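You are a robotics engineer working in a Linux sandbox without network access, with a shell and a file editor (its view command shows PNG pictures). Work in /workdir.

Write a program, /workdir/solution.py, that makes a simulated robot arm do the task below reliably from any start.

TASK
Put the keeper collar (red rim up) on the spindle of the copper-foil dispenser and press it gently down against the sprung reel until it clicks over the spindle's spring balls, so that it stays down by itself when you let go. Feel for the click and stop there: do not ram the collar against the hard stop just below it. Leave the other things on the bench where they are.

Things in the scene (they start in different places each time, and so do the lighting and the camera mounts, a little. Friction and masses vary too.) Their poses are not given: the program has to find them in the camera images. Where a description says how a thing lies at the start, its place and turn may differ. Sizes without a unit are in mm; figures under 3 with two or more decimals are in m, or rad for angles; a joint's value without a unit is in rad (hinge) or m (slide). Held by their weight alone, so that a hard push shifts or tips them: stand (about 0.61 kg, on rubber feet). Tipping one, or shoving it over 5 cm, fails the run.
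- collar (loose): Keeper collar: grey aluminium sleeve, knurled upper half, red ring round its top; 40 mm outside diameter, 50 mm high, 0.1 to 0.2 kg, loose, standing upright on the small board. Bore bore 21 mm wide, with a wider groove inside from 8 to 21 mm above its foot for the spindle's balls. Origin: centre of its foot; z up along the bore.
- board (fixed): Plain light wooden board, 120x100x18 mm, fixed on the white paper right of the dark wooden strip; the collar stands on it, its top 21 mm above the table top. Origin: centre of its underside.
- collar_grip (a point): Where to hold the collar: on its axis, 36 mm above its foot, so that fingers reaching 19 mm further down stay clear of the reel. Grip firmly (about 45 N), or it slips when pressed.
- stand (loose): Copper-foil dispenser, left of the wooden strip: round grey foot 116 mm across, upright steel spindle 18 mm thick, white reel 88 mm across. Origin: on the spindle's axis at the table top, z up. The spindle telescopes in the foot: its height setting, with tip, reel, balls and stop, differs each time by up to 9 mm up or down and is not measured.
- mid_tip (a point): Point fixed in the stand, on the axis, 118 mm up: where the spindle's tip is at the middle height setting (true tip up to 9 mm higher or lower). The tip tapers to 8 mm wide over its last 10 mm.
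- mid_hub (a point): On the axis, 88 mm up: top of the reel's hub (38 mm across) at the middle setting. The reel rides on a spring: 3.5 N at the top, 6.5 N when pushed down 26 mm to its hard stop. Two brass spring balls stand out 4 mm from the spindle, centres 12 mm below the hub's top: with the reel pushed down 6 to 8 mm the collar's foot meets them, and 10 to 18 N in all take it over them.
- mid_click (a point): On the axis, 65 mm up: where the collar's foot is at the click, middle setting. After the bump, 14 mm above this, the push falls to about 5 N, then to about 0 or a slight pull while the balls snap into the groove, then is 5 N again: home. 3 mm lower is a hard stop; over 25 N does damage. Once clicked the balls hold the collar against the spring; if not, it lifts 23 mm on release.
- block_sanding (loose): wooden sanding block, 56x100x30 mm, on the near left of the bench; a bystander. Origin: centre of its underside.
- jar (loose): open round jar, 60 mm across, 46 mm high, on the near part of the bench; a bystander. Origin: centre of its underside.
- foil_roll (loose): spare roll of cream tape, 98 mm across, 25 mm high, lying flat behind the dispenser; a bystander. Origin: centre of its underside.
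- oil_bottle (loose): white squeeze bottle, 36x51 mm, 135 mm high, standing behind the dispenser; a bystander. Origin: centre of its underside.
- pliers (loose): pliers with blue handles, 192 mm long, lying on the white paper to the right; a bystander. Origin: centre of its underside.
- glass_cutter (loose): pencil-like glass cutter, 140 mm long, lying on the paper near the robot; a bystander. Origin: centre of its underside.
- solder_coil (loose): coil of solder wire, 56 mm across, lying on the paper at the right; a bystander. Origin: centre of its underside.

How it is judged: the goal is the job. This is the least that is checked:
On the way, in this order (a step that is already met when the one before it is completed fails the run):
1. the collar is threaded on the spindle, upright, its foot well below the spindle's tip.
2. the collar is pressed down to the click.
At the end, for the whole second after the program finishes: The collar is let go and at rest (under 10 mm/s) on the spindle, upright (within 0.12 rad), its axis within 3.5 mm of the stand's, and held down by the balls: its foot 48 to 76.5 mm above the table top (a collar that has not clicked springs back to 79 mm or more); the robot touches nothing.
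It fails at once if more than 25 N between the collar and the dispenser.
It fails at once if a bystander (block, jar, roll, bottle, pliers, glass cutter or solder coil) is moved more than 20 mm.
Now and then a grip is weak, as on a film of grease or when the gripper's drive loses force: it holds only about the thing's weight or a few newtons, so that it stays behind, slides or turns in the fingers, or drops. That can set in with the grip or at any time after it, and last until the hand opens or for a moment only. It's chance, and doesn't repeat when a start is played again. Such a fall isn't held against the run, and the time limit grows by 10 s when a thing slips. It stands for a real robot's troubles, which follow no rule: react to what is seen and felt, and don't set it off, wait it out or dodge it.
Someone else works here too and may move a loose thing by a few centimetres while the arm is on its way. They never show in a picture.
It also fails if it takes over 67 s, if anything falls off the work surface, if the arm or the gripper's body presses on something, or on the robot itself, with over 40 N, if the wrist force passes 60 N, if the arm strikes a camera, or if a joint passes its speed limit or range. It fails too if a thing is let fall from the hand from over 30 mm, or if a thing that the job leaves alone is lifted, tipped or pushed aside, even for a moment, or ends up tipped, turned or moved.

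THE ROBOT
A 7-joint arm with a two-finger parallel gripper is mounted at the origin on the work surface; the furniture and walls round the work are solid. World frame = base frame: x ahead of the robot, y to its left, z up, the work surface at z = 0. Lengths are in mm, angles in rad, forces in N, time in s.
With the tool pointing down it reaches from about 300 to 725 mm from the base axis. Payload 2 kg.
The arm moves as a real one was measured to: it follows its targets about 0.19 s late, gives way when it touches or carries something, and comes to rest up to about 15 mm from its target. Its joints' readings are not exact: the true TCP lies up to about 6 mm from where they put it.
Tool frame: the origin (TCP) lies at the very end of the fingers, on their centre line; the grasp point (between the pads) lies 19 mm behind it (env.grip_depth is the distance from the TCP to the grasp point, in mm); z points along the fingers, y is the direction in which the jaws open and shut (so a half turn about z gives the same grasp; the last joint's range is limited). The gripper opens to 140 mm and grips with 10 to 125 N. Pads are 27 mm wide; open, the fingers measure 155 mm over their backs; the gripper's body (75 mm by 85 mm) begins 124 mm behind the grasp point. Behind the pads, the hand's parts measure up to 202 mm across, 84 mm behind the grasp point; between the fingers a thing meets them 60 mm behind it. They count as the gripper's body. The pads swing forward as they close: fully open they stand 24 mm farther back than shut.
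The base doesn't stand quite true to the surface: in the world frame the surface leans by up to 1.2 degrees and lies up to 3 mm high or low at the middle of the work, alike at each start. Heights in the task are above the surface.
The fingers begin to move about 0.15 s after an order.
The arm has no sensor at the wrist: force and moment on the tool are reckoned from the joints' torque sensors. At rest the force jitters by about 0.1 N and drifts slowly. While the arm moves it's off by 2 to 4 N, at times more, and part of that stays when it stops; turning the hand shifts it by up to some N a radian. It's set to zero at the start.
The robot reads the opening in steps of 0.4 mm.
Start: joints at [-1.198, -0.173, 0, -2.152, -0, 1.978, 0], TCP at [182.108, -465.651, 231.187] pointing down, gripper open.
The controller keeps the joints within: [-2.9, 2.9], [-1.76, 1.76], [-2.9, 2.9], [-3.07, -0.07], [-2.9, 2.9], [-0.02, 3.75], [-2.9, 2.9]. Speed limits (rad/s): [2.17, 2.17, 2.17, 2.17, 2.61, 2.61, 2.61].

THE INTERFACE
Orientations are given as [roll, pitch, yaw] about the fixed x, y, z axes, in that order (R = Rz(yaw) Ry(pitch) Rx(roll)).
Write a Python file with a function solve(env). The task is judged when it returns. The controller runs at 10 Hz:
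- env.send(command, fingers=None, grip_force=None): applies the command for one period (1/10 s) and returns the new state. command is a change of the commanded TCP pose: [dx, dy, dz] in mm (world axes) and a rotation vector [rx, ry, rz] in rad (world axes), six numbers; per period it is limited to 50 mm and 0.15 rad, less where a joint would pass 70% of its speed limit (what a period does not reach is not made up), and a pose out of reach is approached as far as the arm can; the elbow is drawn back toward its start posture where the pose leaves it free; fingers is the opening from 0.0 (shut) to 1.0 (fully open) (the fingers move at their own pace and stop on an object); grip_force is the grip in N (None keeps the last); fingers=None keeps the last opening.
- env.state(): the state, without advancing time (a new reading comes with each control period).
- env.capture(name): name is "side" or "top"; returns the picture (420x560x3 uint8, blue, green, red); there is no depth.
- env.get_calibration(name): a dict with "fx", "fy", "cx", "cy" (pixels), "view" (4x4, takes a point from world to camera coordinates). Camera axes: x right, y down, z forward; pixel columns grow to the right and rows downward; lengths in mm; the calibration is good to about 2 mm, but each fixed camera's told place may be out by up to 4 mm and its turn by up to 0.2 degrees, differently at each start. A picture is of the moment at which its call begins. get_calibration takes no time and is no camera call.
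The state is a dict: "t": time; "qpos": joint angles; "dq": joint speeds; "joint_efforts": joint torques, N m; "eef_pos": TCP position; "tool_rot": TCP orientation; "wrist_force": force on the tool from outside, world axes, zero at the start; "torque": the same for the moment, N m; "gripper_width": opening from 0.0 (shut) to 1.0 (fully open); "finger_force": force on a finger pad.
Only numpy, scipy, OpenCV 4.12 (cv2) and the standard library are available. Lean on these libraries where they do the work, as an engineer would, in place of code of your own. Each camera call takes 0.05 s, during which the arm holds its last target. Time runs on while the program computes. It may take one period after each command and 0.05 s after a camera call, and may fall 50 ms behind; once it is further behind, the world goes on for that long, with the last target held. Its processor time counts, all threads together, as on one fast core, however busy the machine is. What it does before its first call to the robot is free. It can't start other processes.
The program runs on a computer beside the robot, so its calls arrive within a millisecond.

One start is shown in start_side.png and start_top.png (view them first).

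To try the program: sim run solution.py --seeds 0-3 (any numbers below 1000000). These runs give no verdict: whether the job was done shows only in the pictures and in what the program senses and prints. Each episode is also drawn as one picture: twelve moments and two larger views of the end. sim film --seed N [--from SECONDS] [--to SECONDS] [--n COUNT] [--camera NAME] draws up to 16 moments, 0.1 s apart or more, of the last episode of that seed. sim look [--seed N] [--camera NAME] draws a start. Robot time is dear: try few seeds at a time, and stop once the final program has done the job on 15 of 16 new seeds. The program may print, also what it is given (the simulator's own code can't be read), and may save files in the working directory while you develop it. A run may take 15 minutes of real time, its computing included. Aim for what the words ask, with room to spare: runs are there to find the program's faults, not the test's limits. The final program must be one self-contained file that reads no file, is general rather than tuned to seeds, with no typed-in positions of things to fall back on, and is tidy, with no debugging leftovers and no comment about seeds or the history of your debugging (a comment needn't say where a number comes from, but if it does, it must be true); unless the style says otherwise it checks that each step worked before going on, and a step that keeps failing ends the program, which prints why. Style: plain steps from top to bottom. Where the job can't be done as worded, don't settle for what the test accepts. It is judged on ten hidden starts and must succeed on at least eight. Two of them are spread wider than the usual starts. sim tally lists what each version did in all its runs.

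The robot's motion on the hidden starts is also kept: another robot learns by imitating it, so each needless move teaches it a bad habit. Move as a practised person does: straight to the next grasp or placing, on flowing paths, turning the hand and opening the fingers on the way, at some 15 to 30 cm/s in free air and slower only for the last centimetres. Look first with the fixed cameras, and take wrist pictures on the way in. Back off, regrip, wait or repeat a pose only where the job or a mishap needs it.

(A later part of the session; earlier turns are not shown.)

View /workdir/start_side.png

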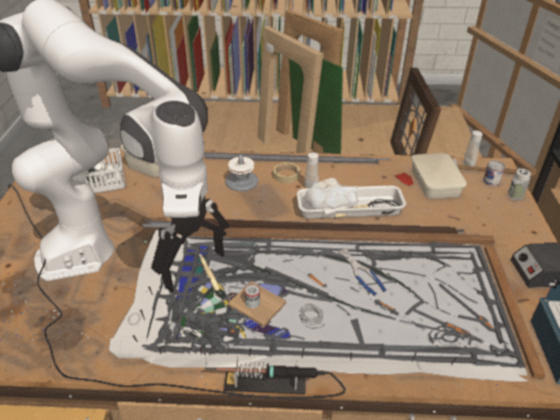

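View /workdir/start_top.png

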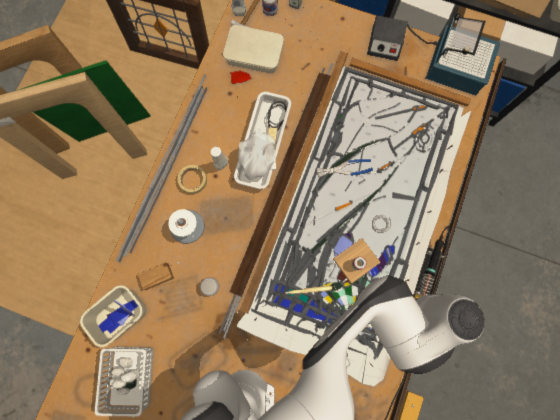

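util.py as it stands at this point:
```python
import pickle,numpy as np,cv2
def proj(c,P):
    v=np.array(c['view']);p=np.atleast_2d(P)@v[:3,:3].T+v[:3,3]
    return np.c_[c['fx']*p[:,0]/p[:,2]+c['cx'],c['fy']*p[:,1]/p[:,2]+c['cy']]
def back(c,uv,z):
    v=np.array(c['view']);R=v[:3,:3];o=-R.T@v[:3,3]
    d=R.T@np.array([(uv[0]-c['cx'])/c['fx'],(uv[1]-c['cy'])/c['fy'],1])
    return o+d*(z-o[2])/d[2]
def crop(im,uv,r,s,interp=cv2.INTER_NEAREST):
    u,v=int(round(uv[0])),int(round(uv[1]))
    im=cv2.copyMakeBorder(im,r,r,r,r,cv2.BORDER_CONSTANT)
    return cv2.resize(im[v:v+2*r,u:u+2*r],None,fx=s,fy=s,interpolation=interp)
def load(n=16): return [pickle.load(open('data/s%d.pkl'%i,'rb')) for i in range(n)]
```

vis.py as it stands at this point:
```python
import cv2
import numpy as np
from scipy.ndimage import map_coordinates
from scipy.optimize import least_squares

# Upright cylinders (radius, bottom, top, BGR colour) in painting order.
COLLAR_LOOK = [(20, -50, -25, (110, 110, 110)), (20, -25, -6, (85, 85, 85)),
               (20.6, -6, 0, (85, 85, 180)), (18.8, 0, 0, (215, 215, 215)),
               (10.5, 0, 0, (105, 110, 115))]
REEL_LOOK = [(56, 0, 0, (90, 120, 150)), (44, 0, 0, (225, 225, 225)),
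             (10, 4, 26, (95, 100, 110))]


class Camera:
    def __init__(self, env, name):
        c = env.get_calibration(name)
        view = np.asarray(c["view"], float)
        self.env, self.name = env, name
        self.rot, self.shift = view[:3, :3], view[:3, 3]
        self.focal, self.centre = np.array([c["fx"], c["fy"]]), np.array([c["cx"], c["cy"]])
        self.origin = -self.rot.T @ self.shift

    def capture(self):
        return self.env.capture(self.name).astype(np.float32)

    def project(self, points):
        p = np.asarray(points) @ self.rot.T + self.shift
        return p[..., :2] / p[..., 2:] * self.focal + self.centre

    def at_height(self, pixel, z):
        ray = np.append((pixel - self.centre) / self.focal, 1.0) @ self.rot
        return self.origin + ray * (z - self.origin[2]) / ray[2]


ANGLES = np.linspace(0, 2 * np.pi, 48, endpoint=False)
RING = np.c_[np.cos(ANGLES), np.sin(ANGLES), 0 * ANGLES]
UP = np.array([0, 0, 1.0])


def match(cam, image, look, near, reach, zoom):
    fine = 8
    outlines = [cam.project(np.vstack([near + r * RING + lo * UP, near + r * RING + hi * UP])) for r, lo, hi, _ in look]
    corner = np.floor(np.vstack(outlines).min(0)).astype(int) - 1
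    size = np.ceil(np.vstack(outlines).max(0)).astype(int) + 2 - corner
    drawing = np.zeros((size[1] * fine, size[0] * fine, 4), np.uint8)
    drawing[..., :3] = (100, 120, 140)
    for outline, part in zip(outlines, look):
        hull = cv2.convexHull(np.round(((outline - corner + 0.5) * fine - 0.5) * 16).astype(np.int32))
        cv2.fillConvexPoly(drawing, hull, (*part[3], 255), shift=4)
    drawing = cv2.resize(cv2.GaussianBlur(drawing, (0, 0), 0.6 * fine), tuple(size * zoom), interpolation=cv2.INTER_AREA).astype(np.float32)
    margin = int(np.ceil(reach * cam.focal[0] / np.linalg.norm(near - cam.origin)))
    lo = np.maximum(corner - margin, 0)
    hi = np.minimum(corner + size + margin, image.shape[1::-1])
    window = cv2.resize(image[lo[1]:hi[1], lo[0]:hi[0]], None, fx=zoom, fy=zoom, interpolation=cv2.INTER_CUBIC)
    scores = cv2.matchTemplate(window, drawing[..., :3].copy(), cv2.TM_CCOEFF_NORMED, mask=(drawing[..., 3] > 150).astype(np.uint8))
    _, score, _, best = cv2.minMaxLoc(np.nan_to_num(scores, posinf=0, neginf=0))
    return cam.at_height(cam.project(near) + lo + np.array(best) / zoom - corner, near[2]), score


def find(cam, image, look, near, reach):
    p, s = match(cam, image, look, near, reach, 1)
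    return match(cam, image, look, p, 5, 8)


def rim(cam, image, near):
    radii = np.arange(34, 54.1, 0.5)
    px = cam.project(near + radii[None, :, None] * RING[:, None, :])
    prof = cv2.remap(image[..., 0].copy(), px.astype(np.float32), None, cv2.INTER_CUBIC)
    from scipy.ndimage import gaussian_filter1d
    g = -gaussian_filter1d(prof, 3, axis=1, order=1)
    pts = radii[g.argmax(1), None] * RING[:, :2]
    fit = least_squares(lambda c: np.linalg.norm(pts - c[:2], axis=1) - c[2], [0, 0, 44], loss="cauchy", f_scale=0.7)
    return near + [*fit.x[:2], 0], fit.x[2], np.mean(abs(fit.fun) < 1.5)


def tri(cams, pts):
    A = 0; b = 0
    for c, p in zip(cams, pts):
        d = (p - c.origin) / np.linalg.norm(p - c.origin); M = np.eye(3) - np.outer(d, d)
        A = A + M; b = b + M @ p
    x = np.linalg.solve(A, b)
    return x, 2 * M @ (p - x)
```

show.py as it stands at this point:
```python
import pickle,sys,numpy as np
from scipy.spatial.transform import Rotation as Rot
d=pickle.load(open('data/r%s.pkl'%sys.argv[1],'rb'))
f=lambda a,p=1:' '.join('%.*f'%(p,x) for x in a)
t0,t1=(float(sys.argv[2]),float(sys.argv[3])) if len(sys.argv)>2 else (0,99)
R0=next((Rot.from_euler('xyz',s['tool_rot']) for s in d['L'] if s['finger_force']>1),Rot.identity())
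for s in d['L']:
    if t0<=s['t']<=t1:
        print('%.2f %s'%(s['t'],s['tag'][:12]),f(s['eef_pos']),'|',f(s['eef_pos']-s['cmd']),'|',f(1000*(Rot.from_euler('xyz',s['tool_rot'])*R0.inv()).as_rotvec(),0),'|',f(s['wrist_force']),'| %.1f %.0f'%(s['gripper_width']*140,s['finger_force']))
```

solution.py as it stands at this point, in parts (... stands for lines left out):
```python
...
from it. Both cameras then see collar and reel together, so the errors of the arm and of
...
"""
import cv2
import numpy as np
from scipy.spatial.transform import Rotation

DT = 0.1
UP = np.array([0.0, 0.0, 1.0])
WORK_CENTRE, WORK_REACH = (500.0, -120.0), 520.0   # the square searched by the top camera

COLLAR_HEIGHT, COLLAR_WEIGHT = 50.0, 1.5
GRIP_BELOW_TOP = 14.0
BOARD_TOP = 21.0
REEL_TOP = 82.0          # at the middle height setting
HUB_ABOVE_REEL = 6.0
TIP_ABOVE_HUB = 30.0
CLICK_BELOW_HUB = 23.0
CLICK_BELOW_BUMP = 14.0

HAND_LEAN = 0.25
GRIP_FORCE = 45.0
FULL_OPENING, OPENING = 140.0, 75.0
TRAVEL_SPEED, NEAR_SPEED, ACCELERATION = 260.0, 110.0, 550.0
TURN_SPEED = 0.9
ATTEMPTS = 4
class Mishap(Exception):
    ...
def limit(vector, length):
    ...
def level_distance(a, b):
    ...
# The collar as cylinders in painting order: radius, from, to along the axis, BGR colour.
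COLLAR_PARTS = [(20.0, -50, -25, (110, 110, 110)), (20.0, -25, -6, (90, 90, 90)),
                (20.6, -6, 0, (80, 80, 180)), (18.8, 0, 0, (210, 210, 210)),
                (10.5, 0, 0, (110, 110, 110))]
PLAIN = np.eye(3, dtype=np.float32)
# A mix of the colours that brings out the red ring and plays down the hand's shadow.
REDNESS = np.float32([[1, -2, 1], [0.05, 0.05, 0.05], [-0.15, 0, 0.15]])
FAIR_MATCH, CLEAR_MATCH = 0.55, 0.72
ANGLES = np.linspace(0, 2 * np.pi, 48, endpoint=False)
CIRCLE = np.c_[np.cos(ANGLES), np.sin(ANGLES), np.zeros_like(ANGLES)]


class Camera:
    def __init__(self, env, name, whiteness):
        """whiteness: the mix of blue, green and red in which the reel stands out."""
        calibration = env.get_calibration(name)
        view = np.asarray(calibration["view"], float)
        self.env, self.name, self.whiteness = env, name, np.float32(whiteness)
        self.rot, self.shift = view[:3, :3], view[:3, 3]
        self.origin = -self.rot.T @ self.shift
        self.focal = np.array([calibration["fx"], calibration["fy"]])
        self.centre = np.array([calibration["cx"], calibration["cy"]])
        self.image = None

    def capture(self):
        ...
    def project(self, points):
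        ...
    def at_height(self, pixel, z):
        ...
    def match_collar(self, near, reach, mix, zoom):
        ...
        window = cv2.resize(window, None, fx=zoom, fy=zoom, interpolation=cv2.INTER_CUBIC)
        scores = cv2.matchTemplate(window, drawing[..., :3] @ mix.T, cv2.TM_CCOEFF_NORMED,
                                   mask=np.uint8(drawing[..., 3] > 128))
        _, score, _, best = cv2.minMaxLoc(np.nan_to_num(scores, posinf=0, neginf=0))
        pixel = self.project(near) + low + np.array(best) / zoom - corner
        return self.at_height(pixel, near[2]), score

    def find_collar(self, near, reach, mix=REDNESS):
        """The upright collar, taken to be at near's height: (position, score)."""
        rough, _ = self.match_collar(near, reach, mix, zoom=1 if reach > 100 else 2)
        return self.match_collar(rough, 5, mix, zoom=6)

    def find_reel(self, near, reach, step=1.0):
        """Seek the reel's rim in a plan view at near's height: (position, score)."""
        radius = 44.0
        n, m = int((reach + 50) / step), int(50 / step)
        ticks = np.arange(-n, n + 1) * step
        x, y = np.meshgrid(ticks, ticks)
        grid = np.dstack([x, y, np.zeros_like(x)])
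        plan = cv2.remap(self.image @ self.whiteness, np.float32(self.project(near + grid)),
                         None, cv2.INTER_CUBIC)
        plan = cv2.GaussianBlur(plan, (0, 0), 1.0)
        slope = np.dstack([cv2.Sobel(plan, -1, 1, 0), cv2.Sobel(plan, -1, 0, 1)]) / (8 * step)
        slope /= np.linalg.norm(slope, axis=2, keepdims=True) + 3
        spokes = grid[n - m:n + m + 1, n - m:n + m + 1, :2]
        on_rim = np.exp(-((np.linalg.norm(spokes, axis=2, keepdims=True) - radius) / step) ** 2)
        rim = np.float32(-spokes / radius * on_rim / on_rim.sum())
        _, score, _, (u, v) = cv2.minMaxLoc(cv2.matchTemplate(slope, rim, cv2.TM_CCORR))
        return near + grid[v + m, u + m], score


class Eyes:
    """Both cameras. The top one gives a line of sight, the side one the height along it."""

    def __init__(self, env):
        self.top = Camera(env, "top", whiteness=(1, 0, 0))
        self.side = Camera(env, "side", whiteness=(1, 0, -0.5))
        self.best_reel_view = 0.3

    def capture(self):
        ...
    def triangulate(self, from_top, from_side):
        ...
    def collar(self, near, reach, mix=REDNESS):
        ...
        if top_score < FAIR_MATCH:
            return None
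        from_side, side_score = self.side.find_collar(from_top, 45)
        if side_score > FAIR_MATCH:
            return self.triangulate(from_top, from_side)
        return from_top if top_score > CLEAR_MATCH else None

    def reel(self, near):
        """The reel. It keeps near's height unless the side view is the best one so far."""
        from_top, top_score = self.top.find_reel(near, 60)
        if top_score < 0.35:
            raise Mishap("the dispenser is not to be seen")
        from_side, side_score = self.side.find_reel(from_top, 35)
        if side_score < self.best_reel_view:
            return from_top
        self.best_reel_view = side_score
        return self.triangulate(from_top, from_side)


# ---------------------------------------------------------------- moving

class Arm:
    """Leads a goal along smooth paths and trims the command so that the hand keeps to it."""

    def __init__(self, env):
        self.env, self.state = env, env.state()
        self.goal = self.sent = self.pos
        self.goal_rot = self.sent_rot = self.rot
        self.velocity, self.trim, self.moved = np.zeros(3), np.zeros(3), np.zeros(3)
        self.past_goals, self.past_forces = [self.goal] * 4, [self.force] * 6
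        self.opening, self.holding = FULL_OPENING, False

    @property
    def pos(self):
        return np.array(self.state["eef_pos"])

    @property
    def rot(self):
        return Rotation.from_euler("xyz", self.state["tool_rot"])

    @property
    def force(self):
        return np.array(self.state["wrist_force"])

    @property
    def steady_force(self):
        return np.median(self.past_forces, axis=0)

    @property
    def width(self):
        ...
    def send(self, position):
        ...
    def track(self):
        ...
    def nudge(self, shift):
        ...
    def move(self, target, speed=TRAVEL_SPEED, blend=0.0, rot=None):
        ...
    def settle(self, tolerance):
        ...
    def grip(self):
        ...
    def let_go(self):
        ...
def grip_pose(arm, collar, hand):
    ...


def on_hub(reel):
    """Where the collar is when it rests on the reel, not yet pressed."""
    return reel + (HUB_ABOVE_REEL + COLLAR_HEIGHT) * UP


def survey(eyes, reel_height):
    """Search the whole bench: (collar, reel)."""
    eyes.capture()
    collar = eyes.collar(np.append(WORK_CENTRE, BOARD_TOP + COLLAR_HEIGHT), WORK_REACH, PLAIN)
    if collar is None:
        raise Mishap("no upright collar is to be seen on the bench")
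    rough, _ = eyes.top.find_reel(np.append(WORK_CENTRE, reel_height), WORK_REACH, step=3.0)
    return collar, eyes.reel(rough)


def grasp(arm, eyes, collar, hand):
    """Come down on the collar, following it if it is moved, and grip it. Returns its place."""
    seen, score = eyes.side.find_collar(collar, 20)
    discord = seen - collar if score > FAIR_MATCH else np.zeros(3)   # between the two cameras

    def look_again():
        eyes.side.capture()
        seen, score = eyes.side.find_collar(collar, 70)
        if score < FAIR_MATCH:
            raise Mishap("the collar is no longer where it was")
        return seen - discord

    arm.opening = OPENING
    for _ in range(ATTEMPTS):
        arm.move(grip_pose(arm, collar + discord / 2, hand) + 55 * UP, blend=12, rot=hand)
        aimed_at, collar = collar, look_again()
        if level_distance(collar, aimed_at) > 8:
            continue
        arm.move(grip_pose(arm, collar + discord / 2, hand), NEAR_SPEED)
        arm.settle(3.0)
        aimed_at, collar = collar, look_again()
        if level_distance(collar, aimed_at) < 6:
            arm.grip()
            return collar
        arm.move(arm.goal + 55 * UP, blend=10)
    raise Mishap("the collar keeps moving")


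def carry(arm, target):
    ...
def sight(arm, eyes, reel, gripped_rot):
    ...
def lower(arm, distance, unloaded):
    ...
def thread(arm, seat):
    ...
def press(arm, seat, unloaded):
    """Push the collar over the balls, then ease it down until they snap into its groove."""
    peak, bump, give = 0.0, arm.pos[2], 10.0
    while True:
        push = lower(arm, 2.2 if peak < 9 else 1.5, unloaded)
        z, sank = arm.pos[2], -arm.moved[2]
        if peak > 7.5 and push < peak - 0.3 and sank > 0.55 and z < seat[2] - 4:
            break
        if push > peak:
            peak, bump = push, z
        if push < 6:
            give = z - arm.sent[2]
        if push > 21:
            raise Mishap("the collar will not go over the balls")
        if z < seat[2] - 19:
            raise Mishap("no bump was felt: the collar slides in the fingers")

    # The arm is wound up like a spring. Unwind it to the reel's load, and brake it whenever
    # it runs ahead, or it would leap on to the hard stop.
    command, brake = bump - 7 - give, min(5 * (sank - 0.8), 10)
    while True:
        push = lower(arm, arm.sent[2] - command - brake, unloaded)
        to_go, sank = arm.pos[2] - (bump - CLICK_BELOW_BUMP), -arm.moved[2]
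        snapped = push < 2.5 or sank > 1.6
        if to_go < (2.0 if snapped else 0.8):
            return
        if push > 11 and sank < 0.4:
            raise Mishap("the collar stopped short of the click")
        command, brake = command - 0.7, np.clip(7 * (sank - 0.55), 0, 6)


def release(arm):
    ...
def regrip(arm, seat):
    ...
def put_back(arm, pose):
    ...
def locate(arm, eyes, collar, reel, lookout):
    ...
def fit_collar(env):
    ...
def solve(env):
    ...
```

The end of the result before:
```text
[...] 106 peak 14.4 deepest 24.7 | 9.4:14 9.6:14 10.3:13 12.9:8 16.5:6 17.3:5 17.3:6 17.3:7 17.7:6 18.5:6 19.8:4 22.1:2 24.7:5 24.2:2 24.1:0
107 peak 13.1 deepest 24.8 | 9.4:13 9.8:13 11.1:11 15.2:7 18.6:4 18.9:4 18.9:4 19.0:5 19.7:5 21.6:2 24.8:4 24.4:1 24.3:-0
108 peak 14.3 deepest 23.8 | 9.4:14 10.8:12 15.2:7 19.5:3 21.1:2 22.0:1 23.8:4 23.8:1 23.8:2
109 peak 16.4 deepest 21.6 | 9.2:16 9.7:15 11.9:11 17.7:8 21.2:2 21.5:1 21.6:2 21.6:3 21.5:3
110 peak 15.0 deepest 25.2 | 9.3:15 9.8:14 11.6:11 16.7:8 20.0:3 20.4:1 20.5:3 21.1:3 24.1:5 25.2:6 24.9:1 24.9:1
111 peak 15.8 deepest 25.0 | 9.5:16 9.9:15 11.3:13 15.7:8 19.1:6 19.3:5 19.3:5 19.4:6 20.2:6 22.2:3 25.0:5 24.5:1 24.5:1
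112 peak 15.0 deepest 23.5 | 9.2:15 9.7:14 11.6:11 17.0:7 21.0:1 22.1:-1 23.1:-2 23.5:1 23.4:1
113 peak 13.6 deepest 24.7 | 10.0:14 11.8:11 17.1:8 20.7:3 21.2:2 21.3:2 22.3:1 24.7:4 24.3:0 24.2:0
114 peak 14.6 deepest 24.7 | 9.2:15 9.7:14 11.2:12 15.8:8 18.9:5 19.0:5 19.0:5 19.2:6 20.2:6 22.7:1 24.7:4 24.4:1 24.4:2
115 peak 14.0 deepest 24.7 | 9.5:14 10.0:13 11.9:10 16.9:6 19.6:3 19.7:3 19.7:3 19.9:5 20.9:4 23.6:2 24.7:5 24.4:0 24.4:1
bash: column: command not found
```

```bash
cd /workdir; cat > t5.py <<'E'
from util import *
from solution import *
np.set_printoptions(precision=1,suppress=True,linewidth=200)
class E:
    def __init__(s,d): s.d=d
    def get_calibration(s,n): return s.d['c'+n]
d=pickle.load(open('data/r103.pkl','rb'));e=Eyes(E(d));P=d['P']
e.top.image,e.side.image=np.float32(P[0]['im']),np.float32(P[1]['im'])
print(e.top.match_collar(np.append(WORK_CENTRE,71),WORK_REACH,PLAIN,1),e.top.find_collar(np.append(WORK_CENTRE,71),WORK_REACH,PLAIN),e.top.find_collar(np.append(WORK_CENTRE,71),WORK_REACH))
p,s=e.side.find_collar(np.append(WORK_CENTRE,71),WORK_REACH);print(p,s,e.top.match_collar(p,20,PLAIN,1),e.top.find_collar(p,20,PLAIN),e.top.find_collar(p,20))
r=[np.hstack([cv2.resize(P[0]['im'][170:320,140:440],None,fx=3,fy=3,interpolation=cv2.INTER_CUBIC),cv2.resize(P[1]['im'][200:350,100:400],None,fx=3,fy=3,interpolation=cv2.INTER_CUBIC)])]
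d=pickle.load(open('data/r105.pkl','rb'));e=Eyes(E(d));P=d['P']
Q=[p for p in P if 'sight' in p['tag']];t=[]
for a,b in zip(Q[0::2],Q[1::2]):
    e.top.image,e.side.image=np.float32(a['im']),np.float32(b['im'])
    n=np.append(a['s']['eef_pos'][:2],82);print(n,e.top.find_reel(n,60),e.side.find_reel(n,60),e.top.find_collar(a['s']['eef_pos']+[2,4,33],25))
    t+=[crop(a['im'],e.top.project(n),45,5,cv2.INTER_CUBIC),crop(b['im'],e.side.project(n+[0,0,30]),45,5,cv2.INTER_CUBIC)]
cv2.imwrite('z.png',np.vstack(r+[np.hstack(t[:4])]))
E
python3 t5.py
```

View /workdir/z.png

```text
(array([1057.3, -676.8,   71. ]), 0.7237573862075806) (array([1056.7, -675.6,   71. ]), 0.5000144243240356) (array([ 260.3, -220.1,   71. ]), 0.617203950881958)
[ 391.6 -480.8   71. ] 0.753253698348999 (array([ 394.8, -487.4,   71. ]), 0.8440506458282471) (array([ 395.8, -485.8,   71. ]), 0.8982206583023071) (array([ 395.3, -484.7,   71. ]), 0.613745927810669)
[599.6  49.4  82. ] (array([591.6,  60.4,  82. ]), 0.3124959468841553) (array([612.6,  53.4,  82. ]), 0.34251540899276733) (array([601.8,  60.9, 186.8]), 0.823311448097229)
[598.2  48.2  82. ] (array([590.2,  60.2,  82. ]), 0.26922377943992615) (array([612.2,  53.2,  82. ]), 0.3373829126358032) (array([600.4,  58.2, 187.2]), 0.8332753777503967)
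[598.1  48.1  82. ] (array([609.1,  53.1,  82. ]), 0.2713409662246704) (array([612.1,  53.1,  82. ]), 0.3314480185508728) (array([600.3,  58.1, 187.2]), 0.82670658826828)
[598.1  48.1  82. ] (array([609.1,  53.1,  82. ]), 0.2699836790561676) (array([612.1,  54.1,  82. ]), 0.3398574888706207) (array([600.3,  57.1, 187.2]), 0.8627765774726868)
```

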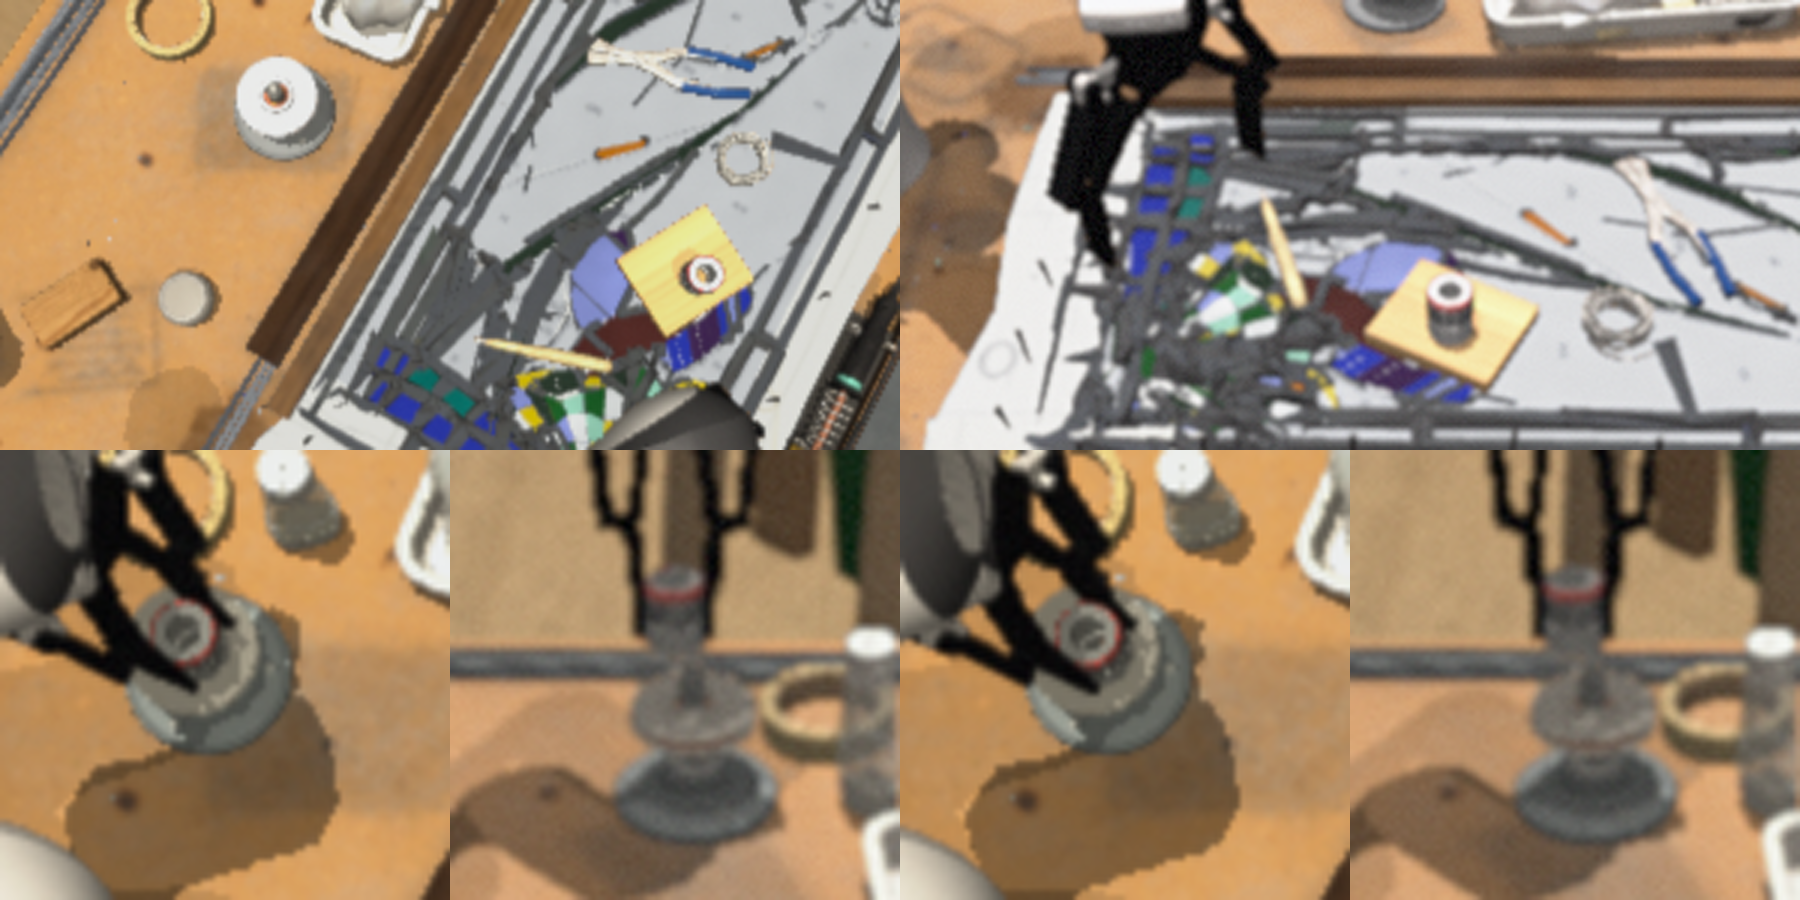

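```bash
cd /workdir; cp solution.py v3.py; python3 - <<'E'
s=open('solution.py').read()
def rep(a,b):
    global s
    assert s.count(a)==1,a
    s=s.replace(a,b)
def between(a,b,new):
    global s
    i=s.index(a);j=s.index(b,i) if b else len(s)
    s=s[:i]+new+s[j:]
rep('''    def __init__(self, env, name, whiteness):
        """whiteness: the mix of blue, green and red in which the reel stands out."""
''','''    def __init__(self, env, name):
''')
rep("self.env, self.name, self.whiteness = env, name, np.float32(whiteness)","self.env, self.name = env, name")
rep("FAIR_MATCH, CLEAR_MATCH","# A mix in which the dispenser is brighter than the wooden bench, in light or shadow.\nGREYNESS = np.float32([1, 0, -0.5])\nFAIR_MATCH, CLEAR_MATCH")
rep("HUB_ABOVE_REEL = 6.0\n","REEL_RADIUS, FOOT_RADIUS = 44.0, 58.0\nHUB_ABOVE_REEL = 6.0\n")
rep("WORK_CENTRE, WORK_REACH = (500.0, -120.0), 520.0   # the square searched by the top camera","ARM_REACH = (250.0, 780.0)   # things are sought between these distances from the base")
between("    def find_collar(","class Eyes:",'''    def find_collar(self, near, reach, mix=REDNESS):
        """The upright collar, taken to be at near's height: (position, score)."""
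        rough, _ = self.match_collar(near, reach, mix, zoom=2)
        return self.match_collar(rough, 5, mix, zoom=6)

    def find_discs(self, discs, reach, step=1.0):
        """The level shift that best puts the discs (centre, radius) on pale rims, and its score."""
        n, m = int((reach + FOOT_RADIUS + 6) / step), int((FOOT_RADIUS + 6) / step)
        ticks = np.arange(-n, n + 1) * step
        x, y = np.meshgrid(ticks, ticks)
        grid = np.dstack([x, y, np.zeros_like(x)])
        spokes = grid[n - m:n + m + 1, n - m:n + m + 1, :2]
        spoke_length = np.linalg.norm(spokes, axis=2, keepdims=True)
        grey, scores = self.image @ GREYNESS, []
        for centre, radius in discs:
            plan = cv2.remap(grey, np.float32(self.project(centre + grid)), None, cv2.INTER_CUBIC)
            plan = cv2.GaussianBlur(plan, (0, 0), 1.0)
            slope = np.dstack([cv2.Sobel(plan, -1, 1, 0), cv2.Sobel(plan, -1, 0, 1)]) / (8 * step)
            slope /= np.linalg.norm(slope, axis=2, keepdims=True) + 3
            on_rim = np.exp(-((spoke_length - radius) / step) ** 2)
            rim = np.float32(-spokes / radius * on_rim / on_rim.sum())
            scores.append(cv2.matchTemplate(slope, rim, cv2.TM_CCORR))
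        _, score, _, (u, v) = cv2.minMaxLoc(np.mean(scores, axis=0))
        return grid[v + m, u + m], score


''')
rep('''        self.top = Camera(env, "top", whiteness=(1, 0, 0))
        self.side = Camera(env, "side", whiteness=(1, 0, -0.5))
        self.best_reel_view = 0.3
''','''        self.top, self.side = Camera(env, "top"), Camera(env, "side")
        self.reel_to_foot = None
        self.best_reel_view = 0.3
''')
between("    def reel(self, near):","# ---------------------------------------------------------------- moving",'''    def reel(self, near):
        """The reel. It keeps near's height unless the side view is the best one so far."""
        foot = near + self.reel_to_foot
        shift, score = self.top.find_discs([(near, REEL_RADIUS), (foot, FOOT_RADIUS)], 60)
        if score < 0.22:
            raise Mishap("the dispenser is not to be seen")
        reel, foot = near + shift, foot + shift
        shift, score = self.side.find_discs([(reel, REEL_RADIUS)], 35)
        if score > self.best_reel_view:
            reel = self.triangulate(reel, reel + shift)
            self.best_reel_view, self.reel_to_foot = score, foot - reel
        return reel

    def search_collar(self):
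        """Search all the bench ahead, tile by tile because the perspective changes over it."""
        near, far = ARM_REACH
        tiles = [np.array([x, y, BOARD_TOP + COLLAR_HEIGHT])
                 for x in np.arange(far - 100, 100, -200) for y in np.arange(100 - far, far, 200)
                 if np.hypot(x, y) < far + 100]
        finds = [self.top.match_collar(tile, 115, PLAIN, zoom=1) for tile in tiles]
        for place, _ in sorted(finds, key=lambda find: -find[1])[:5]:
            collar = self.collar(place, 10, PLAIN) if near < np.hypot(*place[:2]) < far else None
            if collar is not None:
                return collar
        raise Mishap("no upright collar is to be seen on the bench")

    def search_reel(self, height):
        """Search all the bench ahead for the reel, and note how the foot shows beneath it."""
        middle = np.array([np.mean(ARM_REACH), 0.0, height])
        reel = middle + self.top.find_discs([(middle, REEL_RADIUS)], 450, step=3.0)[0]
        reel = reel + self.top.find_discs([(reel, REEL_RADIUS)], 8)[0]
        foot = reel * (1 - UP)
        self.reel_to_foot = foot + self.top.find_discs([(foot, FOOT_RADIUS)], 8)[0] - reel
        return self.reel(reel)


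''')
between("def survey(","def grasp(",'''def survey(eyes, reel_height):
    """Look over the whole bench: (collar, reel)."""
    eyes.capture()
    return eyes.search_collar(), eyes.search_reel(reel_height)


''')
rep('''        to_go, sank = arm.pos[2] - (bump - CLICK_BELOW_BUMP), -arm.moved[2]
        snapped = push < 2.5 or sank > 1.6
        if to_go < (2.0 if snapped else 0.8):
''','''        snapping = push < 4 and -arm.moved[2] > max(sank, 1.6)   # the load goes, the hand drops
        to_go, sank = arm.pos[2] - (bump - CLICK_BELOW_BUMP), -arm.moved[2]
        if to_go < (2.2 if snapping else 0.5):
''')
open('solution.py','w').write(s)
E
cat > t6.py <<'E'
from util import *
import sys,re,time
src=open('solution.py').read()
src=src.replace("        return grid[v + m, u + m], score","        S=np.mean(scores,0);cv2.circle(S,(u,v),int(10/step),0,-1);SC.append('%.2f/%.2f'%(score,S.max()))\n        return grid[v + m, u + m], score")
SC=[];exec(src);cv2.setNumThreads(1)
np.set_printoptions(precision=1,suppress=True,linewidth=200)
class E:
    def __init__(s,d): s.d=d
    def get_calibration(s,n): return s.d['c'+n]
for k in sys.argv[1:]:
    d=pickle.load(open('data/r%s.pkl'%k,'rb'));e=Eyes(E(d));P=d['P']
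    e.top.image,e.side.image=np.float32(P[0]['im']),np.float32(P[1]['im'])
    t=time.process_time();SC.clear();c0=e.search_collar();r0=e.search_reel(82);s0=[SC[0]]+SC[3:];SC.clear();t=time.process_time()-t
    Q=[p for p in P if 'sight' in p['tag']]
    if not Q: print(k,c0,r0,s0);continue
    g=[]
    for p in P:
        if 'grasp' in p['tag']: e.side.image=np.float32(p['im']);g.append('%.2f'%e.side.find_collar(c0,70)[1])
    a,b=Q[:2]
    e.top.image,e.side.image=np.float32(a['im']),np.float32(b['im'])
    r=e.reel(r0);s1=list(SC)
    e.top.image,e.side.image=np.float32(P[-2]['im']),np.float32(P[-1]['im'])
    c=e.collar(on_hub(r),20)
    print(k,c0,r0,*s0,'|',*g,'|',*s1,'moved',r-r0,'%.0f'%level_distance(r,r0),'end',None if c is None else c-on_hub(r),'%.2f'%e.top.find_collar(on_hub(r),20)[1],'t%.2f'%t)
E
python3 t6.py 0 2 3 5 7 8 9 11 12 13 14 15 $(seq 100 115); python3 show.py 101 2 10.5 | cut -d' ' -f1-5,15-19 | paste - -
```

```text
0 [ 416.4 -275.9   73.2] [538.7  33.   88.8] 0.64/0.44 0.69/0.29 0.69/0.43 | 0.90 0.92 0.91 0.92 | 0.40/0.21 0.47/0.28 moved [-1. -1.  0.] 1 end [  1.7   1.4 -23.7] 0.78 t0.34
2 [ 404.4 -444.4   80. ] [645.7  82.4  90.3] 0.69/0.44 0.68/0.32 0.68/0.43 | 0.85 0.87 | 0.53/0.29 0.65/0.43 moved [16. -9.  0.] 18 end [ -0.8  -0.2 -21.2] 0.69 t0.20
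3 [ 354.1 -276.4   73.3] [438.6  67.9  76.9] 0.65/0.44 0.77/0.30 0.36/0.27 | 0.92 0.88 | 0.45/0.19 0.42/0.26 moved [-14.1  20.8   1.2] 25 end [  2.5   1.3 -23.9] 0.78 t0.19
5 [ 503.6 -450.    77.7] [576.8  33.2  87. ] 0.73/0.51 0.73/0.31 0.73/0.40 | 0.87 0.89 | 0.56/0.29 0.68/0.37 moved [0. 0. 0.] 0 end [  1.    0.6 -24.3] 0.80 t0.20
7 [ 462.5 -400.5   76.2] [506.9 164.4  76.5] 0.70/0.48 0.73/0.28 0.70/0.41 | 0.90 0.94 | 0.56/0.25 0.51/0.33 moved [-1. -1.  0.] 1 end [  0.6   1.5 -21.9] 0.81 t0.19
8 [ 440.3 -393.6   70.1] [524.5 120.7  69.5] 0.73/0.51 0.75/0.29 0.67/0.41 | 0.86 0.86 | 0.46/0.20 0.34/0.23 moved [ 8. 12.  0.] 14 end [  2.1   2.1 -23.1] 0.80 t0.19
9 [ 587.2 -393.8   77.8] [515.4 150.8  74.7] 0.70/0.53 0.73/0.30 0.66/0.40 | 0.84 0.87 | 0.59/0.27 0.63/0.38 moved [-19. -12.   0.] 22 end [  0.    1.7 -23.2] 0.72 t0.20
11 [ 520.7 -402.6   82.4] [464. 162.  82.] 0.60/0.43 0.65/0.30 0.30/0.24 | 0.89 0.89 | 0.54/0.27 0.59/0.40 moved [-1.6 -2.6 10.3] 3 end [ -1.3  -0.3 -23. ] 0.66 t0.20
12 [ 402.6 -256.7   71.7] [617.9  54.3  74.6] 0.69/0.48 0.73/0.30 0.71/0.42 | 0.87 0.88 | 0.58/0.29 0.66/0.36 moved [-3. -2.  0.] 4 end [  3.4   1.8 -22.9] 0.80 t0.20
13 [ 469.4 -416.5   75.2] [558.3  11.   75.5] 0.63/0.43 0.72/0.28 0.73/0.41 | 0.92 0.93 | 0.62/0.27 0.69/0.40 moved [-19. -28.   0.] 34 end [  1.3   0.9 -22.6] 0.82 t0.20
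14 [ 431.4 -439.    70.3] [635.2   1.1  81.2] 0.65/0.45 0.65/0.29 0.66/0.41 | 0.93 0.94 | 0.56/0.28 0.63/0.41 moved [-1. -1.  0.] 1 end [  1.9   2.2 -24.8] 0.79 t0.21
15 [ 545.9 -448.8   72.7] [550.4  31.3  80.3] 0.69/0.50 0.71/0.33 0.71/0.40 | 0.89 0.90 | 0.57/0.29 0.65/0.41 moved [0. 0. 0.] 0 end [  0.4   0.7 -22.9] 0.80 t0.20
100 [ 440.1 -341.1   76.3] [541.6 110.6  84. ] 0.69/0.48 0.69/0.31 0.64/0.48 | 0.85 0.85 | 0.47/0.25 0.53/0.38 moved [0. 0. 0.] 0 end [ -0.4   0.9 -24.1] 0.60 t0.19
101 [ 567.7 -417.8   74.4] [599.2  52.1  81.1] 0.69/0.49 0.71/0.31 0.69/0.38 | 0.88 0.89 | 0.57/0.23 0.60/0.41 moved [1. 0. 0.] 1 end [  0.6   1.4 -23.3] 0.76 t0.20
102 [ 521.4 -361.2   64.1] [596.9   4.1  73.7] 0.68/0.50 0.67/0.33 0.70/0.41 | 0.87 0.87 | 0.44/0.23 0.55/0.32 moved [-26.   7.   0.] 27 end [  0.6   1.7 -22.8] 0.60 t0.20
103 [ 395.1 -485.    75.2] [586.1 -24.5  85.8] ['0.69/0.47', '0.73/0.32', '0.71/0.42']
104 [ 449.4 -399.2   74.3] [582.3 100.4  84.8] 0.68/0.48 0.68/0.27 0.66/0.40 | 0.88 0.91 | 0.53/0.26 0.59/0.36 moved [0. 0. 0.] 0 end [  0.4  -0.1 -22.5] 0.85 t0.20
105 [ 512.1 -425.6   64.1] [600.7  57.4  66.8] 0.69/0.52 0.73/0.27 0.68/0.44 | 0.89 0.90 0.88 0.89 0.87 0.87 0.88 0.87 | 0.35/0.21 0.35/0.21 moved [22. 18.  0.] 28 end None 0.30 t0.20
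106 [ 446.7 -374.9   75.5] [650.4  66.3  90.6] 0.59/0.39 0.62/0.26 0.59/0.41 | 0.87 0.91 | 0.50/0.30 0.59/0.39 moved [-2. -1.  0.] 2 end [  2.7   1.1 -24.1] 0.77 t0.20
107 [ 413.6 -335.7   76.4] [570.  -25.5  77.7] 0.67/0.48 0.75/0.30 0.72/0.39 | 0.89 0.90 | 0.49/0.31 0.64/0.34 moved [-1. -1.  0.] 1 end [  3.2   3.1 -24.5] 0.79 t0.20
108 [ 488.1 -403.5   82.5] [560.7  45.3  92.1] 0.70/0.48 0.69/0.31 0.71/0.41 | 0.89 0.88 | 0.46/0.23 0.51/0.26 moved [-16. -22.   0.] 27 end [  1.6   0.5 -23.3] 0.68 t0.20
109 [ 413.6 -341.1   83.7] [511.7 103.5  93.9] 0.68/0.48 0.71/0.32 0.69/0.39 | 0.89 0.89 | 0.47/0.19 0.45/0.33 moved [0. 0. 0.] 0 end [  0.9   0.3 -22.9] 0.74 t0.20
110 [ 586.9 -373.9   71.9] [587.6  21.6  71.5] 0.62/0.46 0.67/0.27 0.72/0.42 | 0.91 0.93 | 0.52/0.27 0.71/0.39 moved [0. 0. 0.] 0 end [  1.7   1.3 -23.8] 0.79 t0.20
111 [ 449.2 -448.6   81.3] [535.7  86.7  83.4] 0.50/0.38 0.60/0.27 0.54/0.31 | 0.90 0.91 | 0.55/0.29 0.60/0.34 moved [ 0.1  0.1 -0.3] 0 end [  1.3   0.4 -23.5] 0.74 t0.21
112 [ 450.5 -328.1   67.8] [557.6  90.6  84. ] 0.62/0.39 0.64/0.29 0.65/0.39 | 0.93 0.93 | 0.49/0.32 0.57/0.38 moved [-1. -1.  0.] 1 end [  0.4   0.9 -23.1] 0.74 t0.20
113 [ 443.9 -373.4   73.7] [610.7  35.4  79.2] 0.68/0.48 0.74/0.30 0.71/0.41 | 0.83 0.85 | 0.51/0.24 0.57/0.34 moved [-2. -1.  0.] 2 end [  1.2   1.6 -22.7] 0.66 t0.20
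114 [ 407.  -282.7   81. ] [487.6  68.4  90.4] 0.70/0.49 0.75/0.28 0.73/0.40 | 0.90 0.91 | 0.48/0.22 0.59/0.32 moved [-1.  0.  0.] 1 end [  1.9   1.4 -23.7] 0.77 t0.20
115 [ 525.  -420.2   76. ] [502.9 123.8  82.8] 0.69/0.48 0.71/0.28 0.68/0.41 | 0.88 0.89 | 0.48/0.23 0.47/0.30 moved [ 0. -1.  0.] 1 end [  1.1   3.3 -23.2] 0.67 t0.20
2.01 grasp/move 518.0 -417.6 110.5 2.5 0.9 -1.0 | 75.0	2.11 grasp/move 533.7 -417.2 103.9 2.1 -0.3 -0.7 | 75.0
2.26 grasp/move 550.5 -419.1 97.1 2.0 0.5 0.5 | 75.0	2.36 grasp/move 557.1 -421.3 93.6 0.8 0.0 -0.2 | 75.0
2.46 grasp/move 560.3 -423.9 88.4 1.3 0.9 0.3 | 75.0	2.56 grasp/move 559.1 -425.3 80.6 1.9 -0.3 0.7 | 75.0
2.66 grasp/move 557.3 -425.8 71.0 0.8 -0.1 -0.7 | 75.0	2.76 grasp/move 557.3 -425.8 60.9 1.2 0.3 -0.8 | 75.0
2.86 grasp/move 558.3 -425.1 51.5 -0.1 -0.0 -1.2 | 75.0	2.96 grasp/settle 559.7 -424.4 44.8 0.5 -0.1 0.4 | 75.0
3.06 grasp/settle 561.2 -424.0 41.6 0.2 0.4 -1.0 | 75.0	3.16 grasp/settle 563.1 -423.7 41.3 1.6 0.1 -1.1 | 75.0
3.31 grasp/grip 566.1 -423.3 42.9 2.3 -0.0 -0.9 | 75.0	3.41 grasp/grip 567.0 -423.2 43.6 3.2 0.1 0.1 | 65.1
3.51 grasp/grip 567.3 -423.4 43.9 -1.8 3.7 10.1 | 40.3	3.61 grasp/grip 568.3 -423.9 45.0 1.6 0.3 -0.7 | 39.2
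3.71 grasp/grip 568.1 -423.8 44.3 1.7 1.4 -0.3 | 39.2	3.81 carry/move 568.0 -423.7 44.3 2.6 1.4 0.2 | 39.2
3.91 carry/move 568.2 -423.7 44.5 1.7 0.8 -2.0 | 39.2	4.01 carry/move 570.1 -424.6 46.6 1.1 2.1 -3.4 | 39.2
4.11 carry/move 573.5 -426.7 53.4 2.0 0.4 -3.3 | 39.2	4.21 carry/move 575.4 -428.4 67.4 2.6 -0.1 -3.9 | 39.2
4.31 carry/move 576.9 -428.4 87.8 2.8 1.0 -1.0 | 39.2	4.41 carry/move 578.1 -424.4 109.7 2.0 -1.2 -1.9 | 39.2
4.51 carry/move 579.7 -415.2 128.9 0.3 0.8 -1.9 | 39.2	4.61 carry/move 583.0 -401.8 144.1 2.9 -1.7 -2.2 | 39.2
4.71 carry/move 586.6 -383.9 153.7 1.8 -1.1 -0.9 | 39.2	4.81 carry/move 589.7 -361.7 158.0 1.2 -0.5 -1.9 | 39.2
4.91 carry/move 592.2 -335.7 158.5 2.2 -0.8 -2.4 | 39.2	5.01 carry/move 594.2 -307.5 157.6 0.4 -0.4 -2.7 | 39.2
5.11 carry/move 595.6 -279.2 157.2 2.0 0.3 -0.3 | 39.2	5.21 carry/move 596.2 -251.9 157.6 1.3 -0.1 -2.3 | 39.2
5.31 carry/move 596.5 -225.4 158.8 2.0 -0.2 -1.7 | 39.2	5.41 carry/move 596.7 -199.3 160.2 3.5 -0.5 -2.1 | 39.2
5.51 carry/move 596.9 -173.3 161.6 0.2 0.3 -3.6 | 39.2	5.61 carry/move 597.2 -147.2 162.7 2.3 -1.0 -2.7 | 39.2
5.71 carry/move 597.6 -121.1 163.7 1.8 0.7 -1.5 | 39.2	5.81 carry/move 598.0 -95.1 164.5 0.6 0.4 -1.2 | 39.2
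5.91 carry/move 597.9 -69.1 164.8 1.4 0.8 -2.0 | 39.2	6.01 carry/move 597.0 -43.8 164.6 -0.8 1.5 -1.7 | 39.2
6.11 carry/move 595.3 -20.6 164.5 1.1 0.0 -3.0 | 39.2	6.21 carry/move 593.7 -0.8 165.6 2.5 0.8 -2.5 | 39.2
6.31 carry/move 592.7 14.9 167.7 2.2 0.7 -3.2 | 39.2	6.41 carry/move 592.0 26.6 170.2 3.3 0.9 -1.7 | 39.2
6.51 carry/move 591.9 34.9 172.3 1.4 0.1 -1.5 | 39.2	6.61 carry/settle 592.4 40.4 173.4 2.3 0.2 -1.9 | 39.2
6.71 carry/settle 593.5 43.0 173.3 2.0 1.0 -1.5 | 39.2	6.91 thread/track 595.6 43.0 171.1 1.5 -0.3 -2.1 | 39.2
7.01 thread/track 596.2 42.7 169.4 0.8 1.2 -1.6 | 39.2	7.11 thread/track 596.2 42.9 166.5 1.1 0.8 -1.9 | 39.2
7.21 thread/track 595.8 43.6 162.8 0.8 0.5 -2.3 | 39.2	7.31 thread/track 595.3 44.7 159.3 0.4 1.0 -3.0 | 39.2
7.41 thread/track 595.0 45.9 156.4 1.2 0.7 -1.9 | 39.2	7.51 thread/track 595.3 46.9 154.2 0.9 1.4 -3.1 | 39.2
7.61 thread/track 596.2 47.6 152.4 -0.5 0.2 -2.5 | 39.2	7.71 thread/track 597.3 47.9 150.8 1.3 1.0 -2.7 | 39.2
7.81 thread/track 598.5 48.0 149.3 1.7 1.3 -1.3 | 39.2	7.91 thread/track 599.6 48.0 147.3 2.5 0.9 -0.4 | 39.2
8.01 thread/track 600.5 47.9 144.6 0.7 0.9 -1.4 | 39.2	8.11 thread/track 601.3 47.9 141.5 0.9 -0.4 -1.2 | 39.2
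8.21 thread/track 602.0 47.9 138.5 1.9 -0.5 -1.0 | 39.2	8.31 thread/track 602.7 48.0 135.8 1.6 0.3 -2.2 | 39.2
8.41 thread/track 603.3 48.1 133.6 3.3 0.4 -2.7 | 39.2	8.51 thread/lower 603.8 48.3 131.7 2.5 0.6 -1.3 | 39.2
8.61 thread/lower 604.3 48.4 129.9 1.6 0.8 0.1 | 39.2	8.71 thread/lower 603.5 48.5 127.9 0.7 -0.5 -1.1 | 39.2
8.81 thread/lower 602.4 48.5 125.5 -0.1 1.1 -0.4 | 39.2	8.91 thread/lower 602.1 48.6 122.6 0.3 1.2 -1.1 | 39.2
9.01 thread/lower 602.1 48.5 119.0 1.1 1.2 -0.9 | 39.2	9.11 thread/lower 602.1 48.5 115.5 0.3 1.4 -0.7 | 39.2
9.21 thread/lower 602.1 48.4 112.1 -0.2 2.3 -1.3 | 39.2	9.31 press/lower 602.1 48.5 109.1 -0.8 1.3 -3.9 | 39.2
9.41 press/lower 602.1 48.4 106.4 -0.1 2.3 0.9 | 39.2	9.51 press/lower 602.1 48.4 105.8 -0.5 1.9 1.4 | 39.2
9.61 press/lower 602.1 48.4 105.8 -0.6 1.4 1.4 | 39.2	9.71 press/lower 602.1 48.4 105.4 0.2 1.4 1.9 | 39.2
9.81 press/lower 602.1 48.4 104.4 -1.3 1.4 4.2 | 39.2	9.91 press/lower 601.9 48.4 103.4 -0.6 0.5 3.8 | 39.2
10.01 press/lower 601.8 48.3 101.7 -0.8 -0.3 3.5 | 39.2	10.11 press/lower 601.8 48.3 99.6 0.3 0.3 3.7 | 39.2
10.21 press/lower 601.7 48.3 97.9 -0.4 0.6 5.7 | 39.2	10.31 press/lower 601.7 48.4 97.7 0.1 0.6 6.3 | 39.2
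10.41 press/lower 601.7 48.4 97.5 -0.4 0.4 7.7 | 39.2
```

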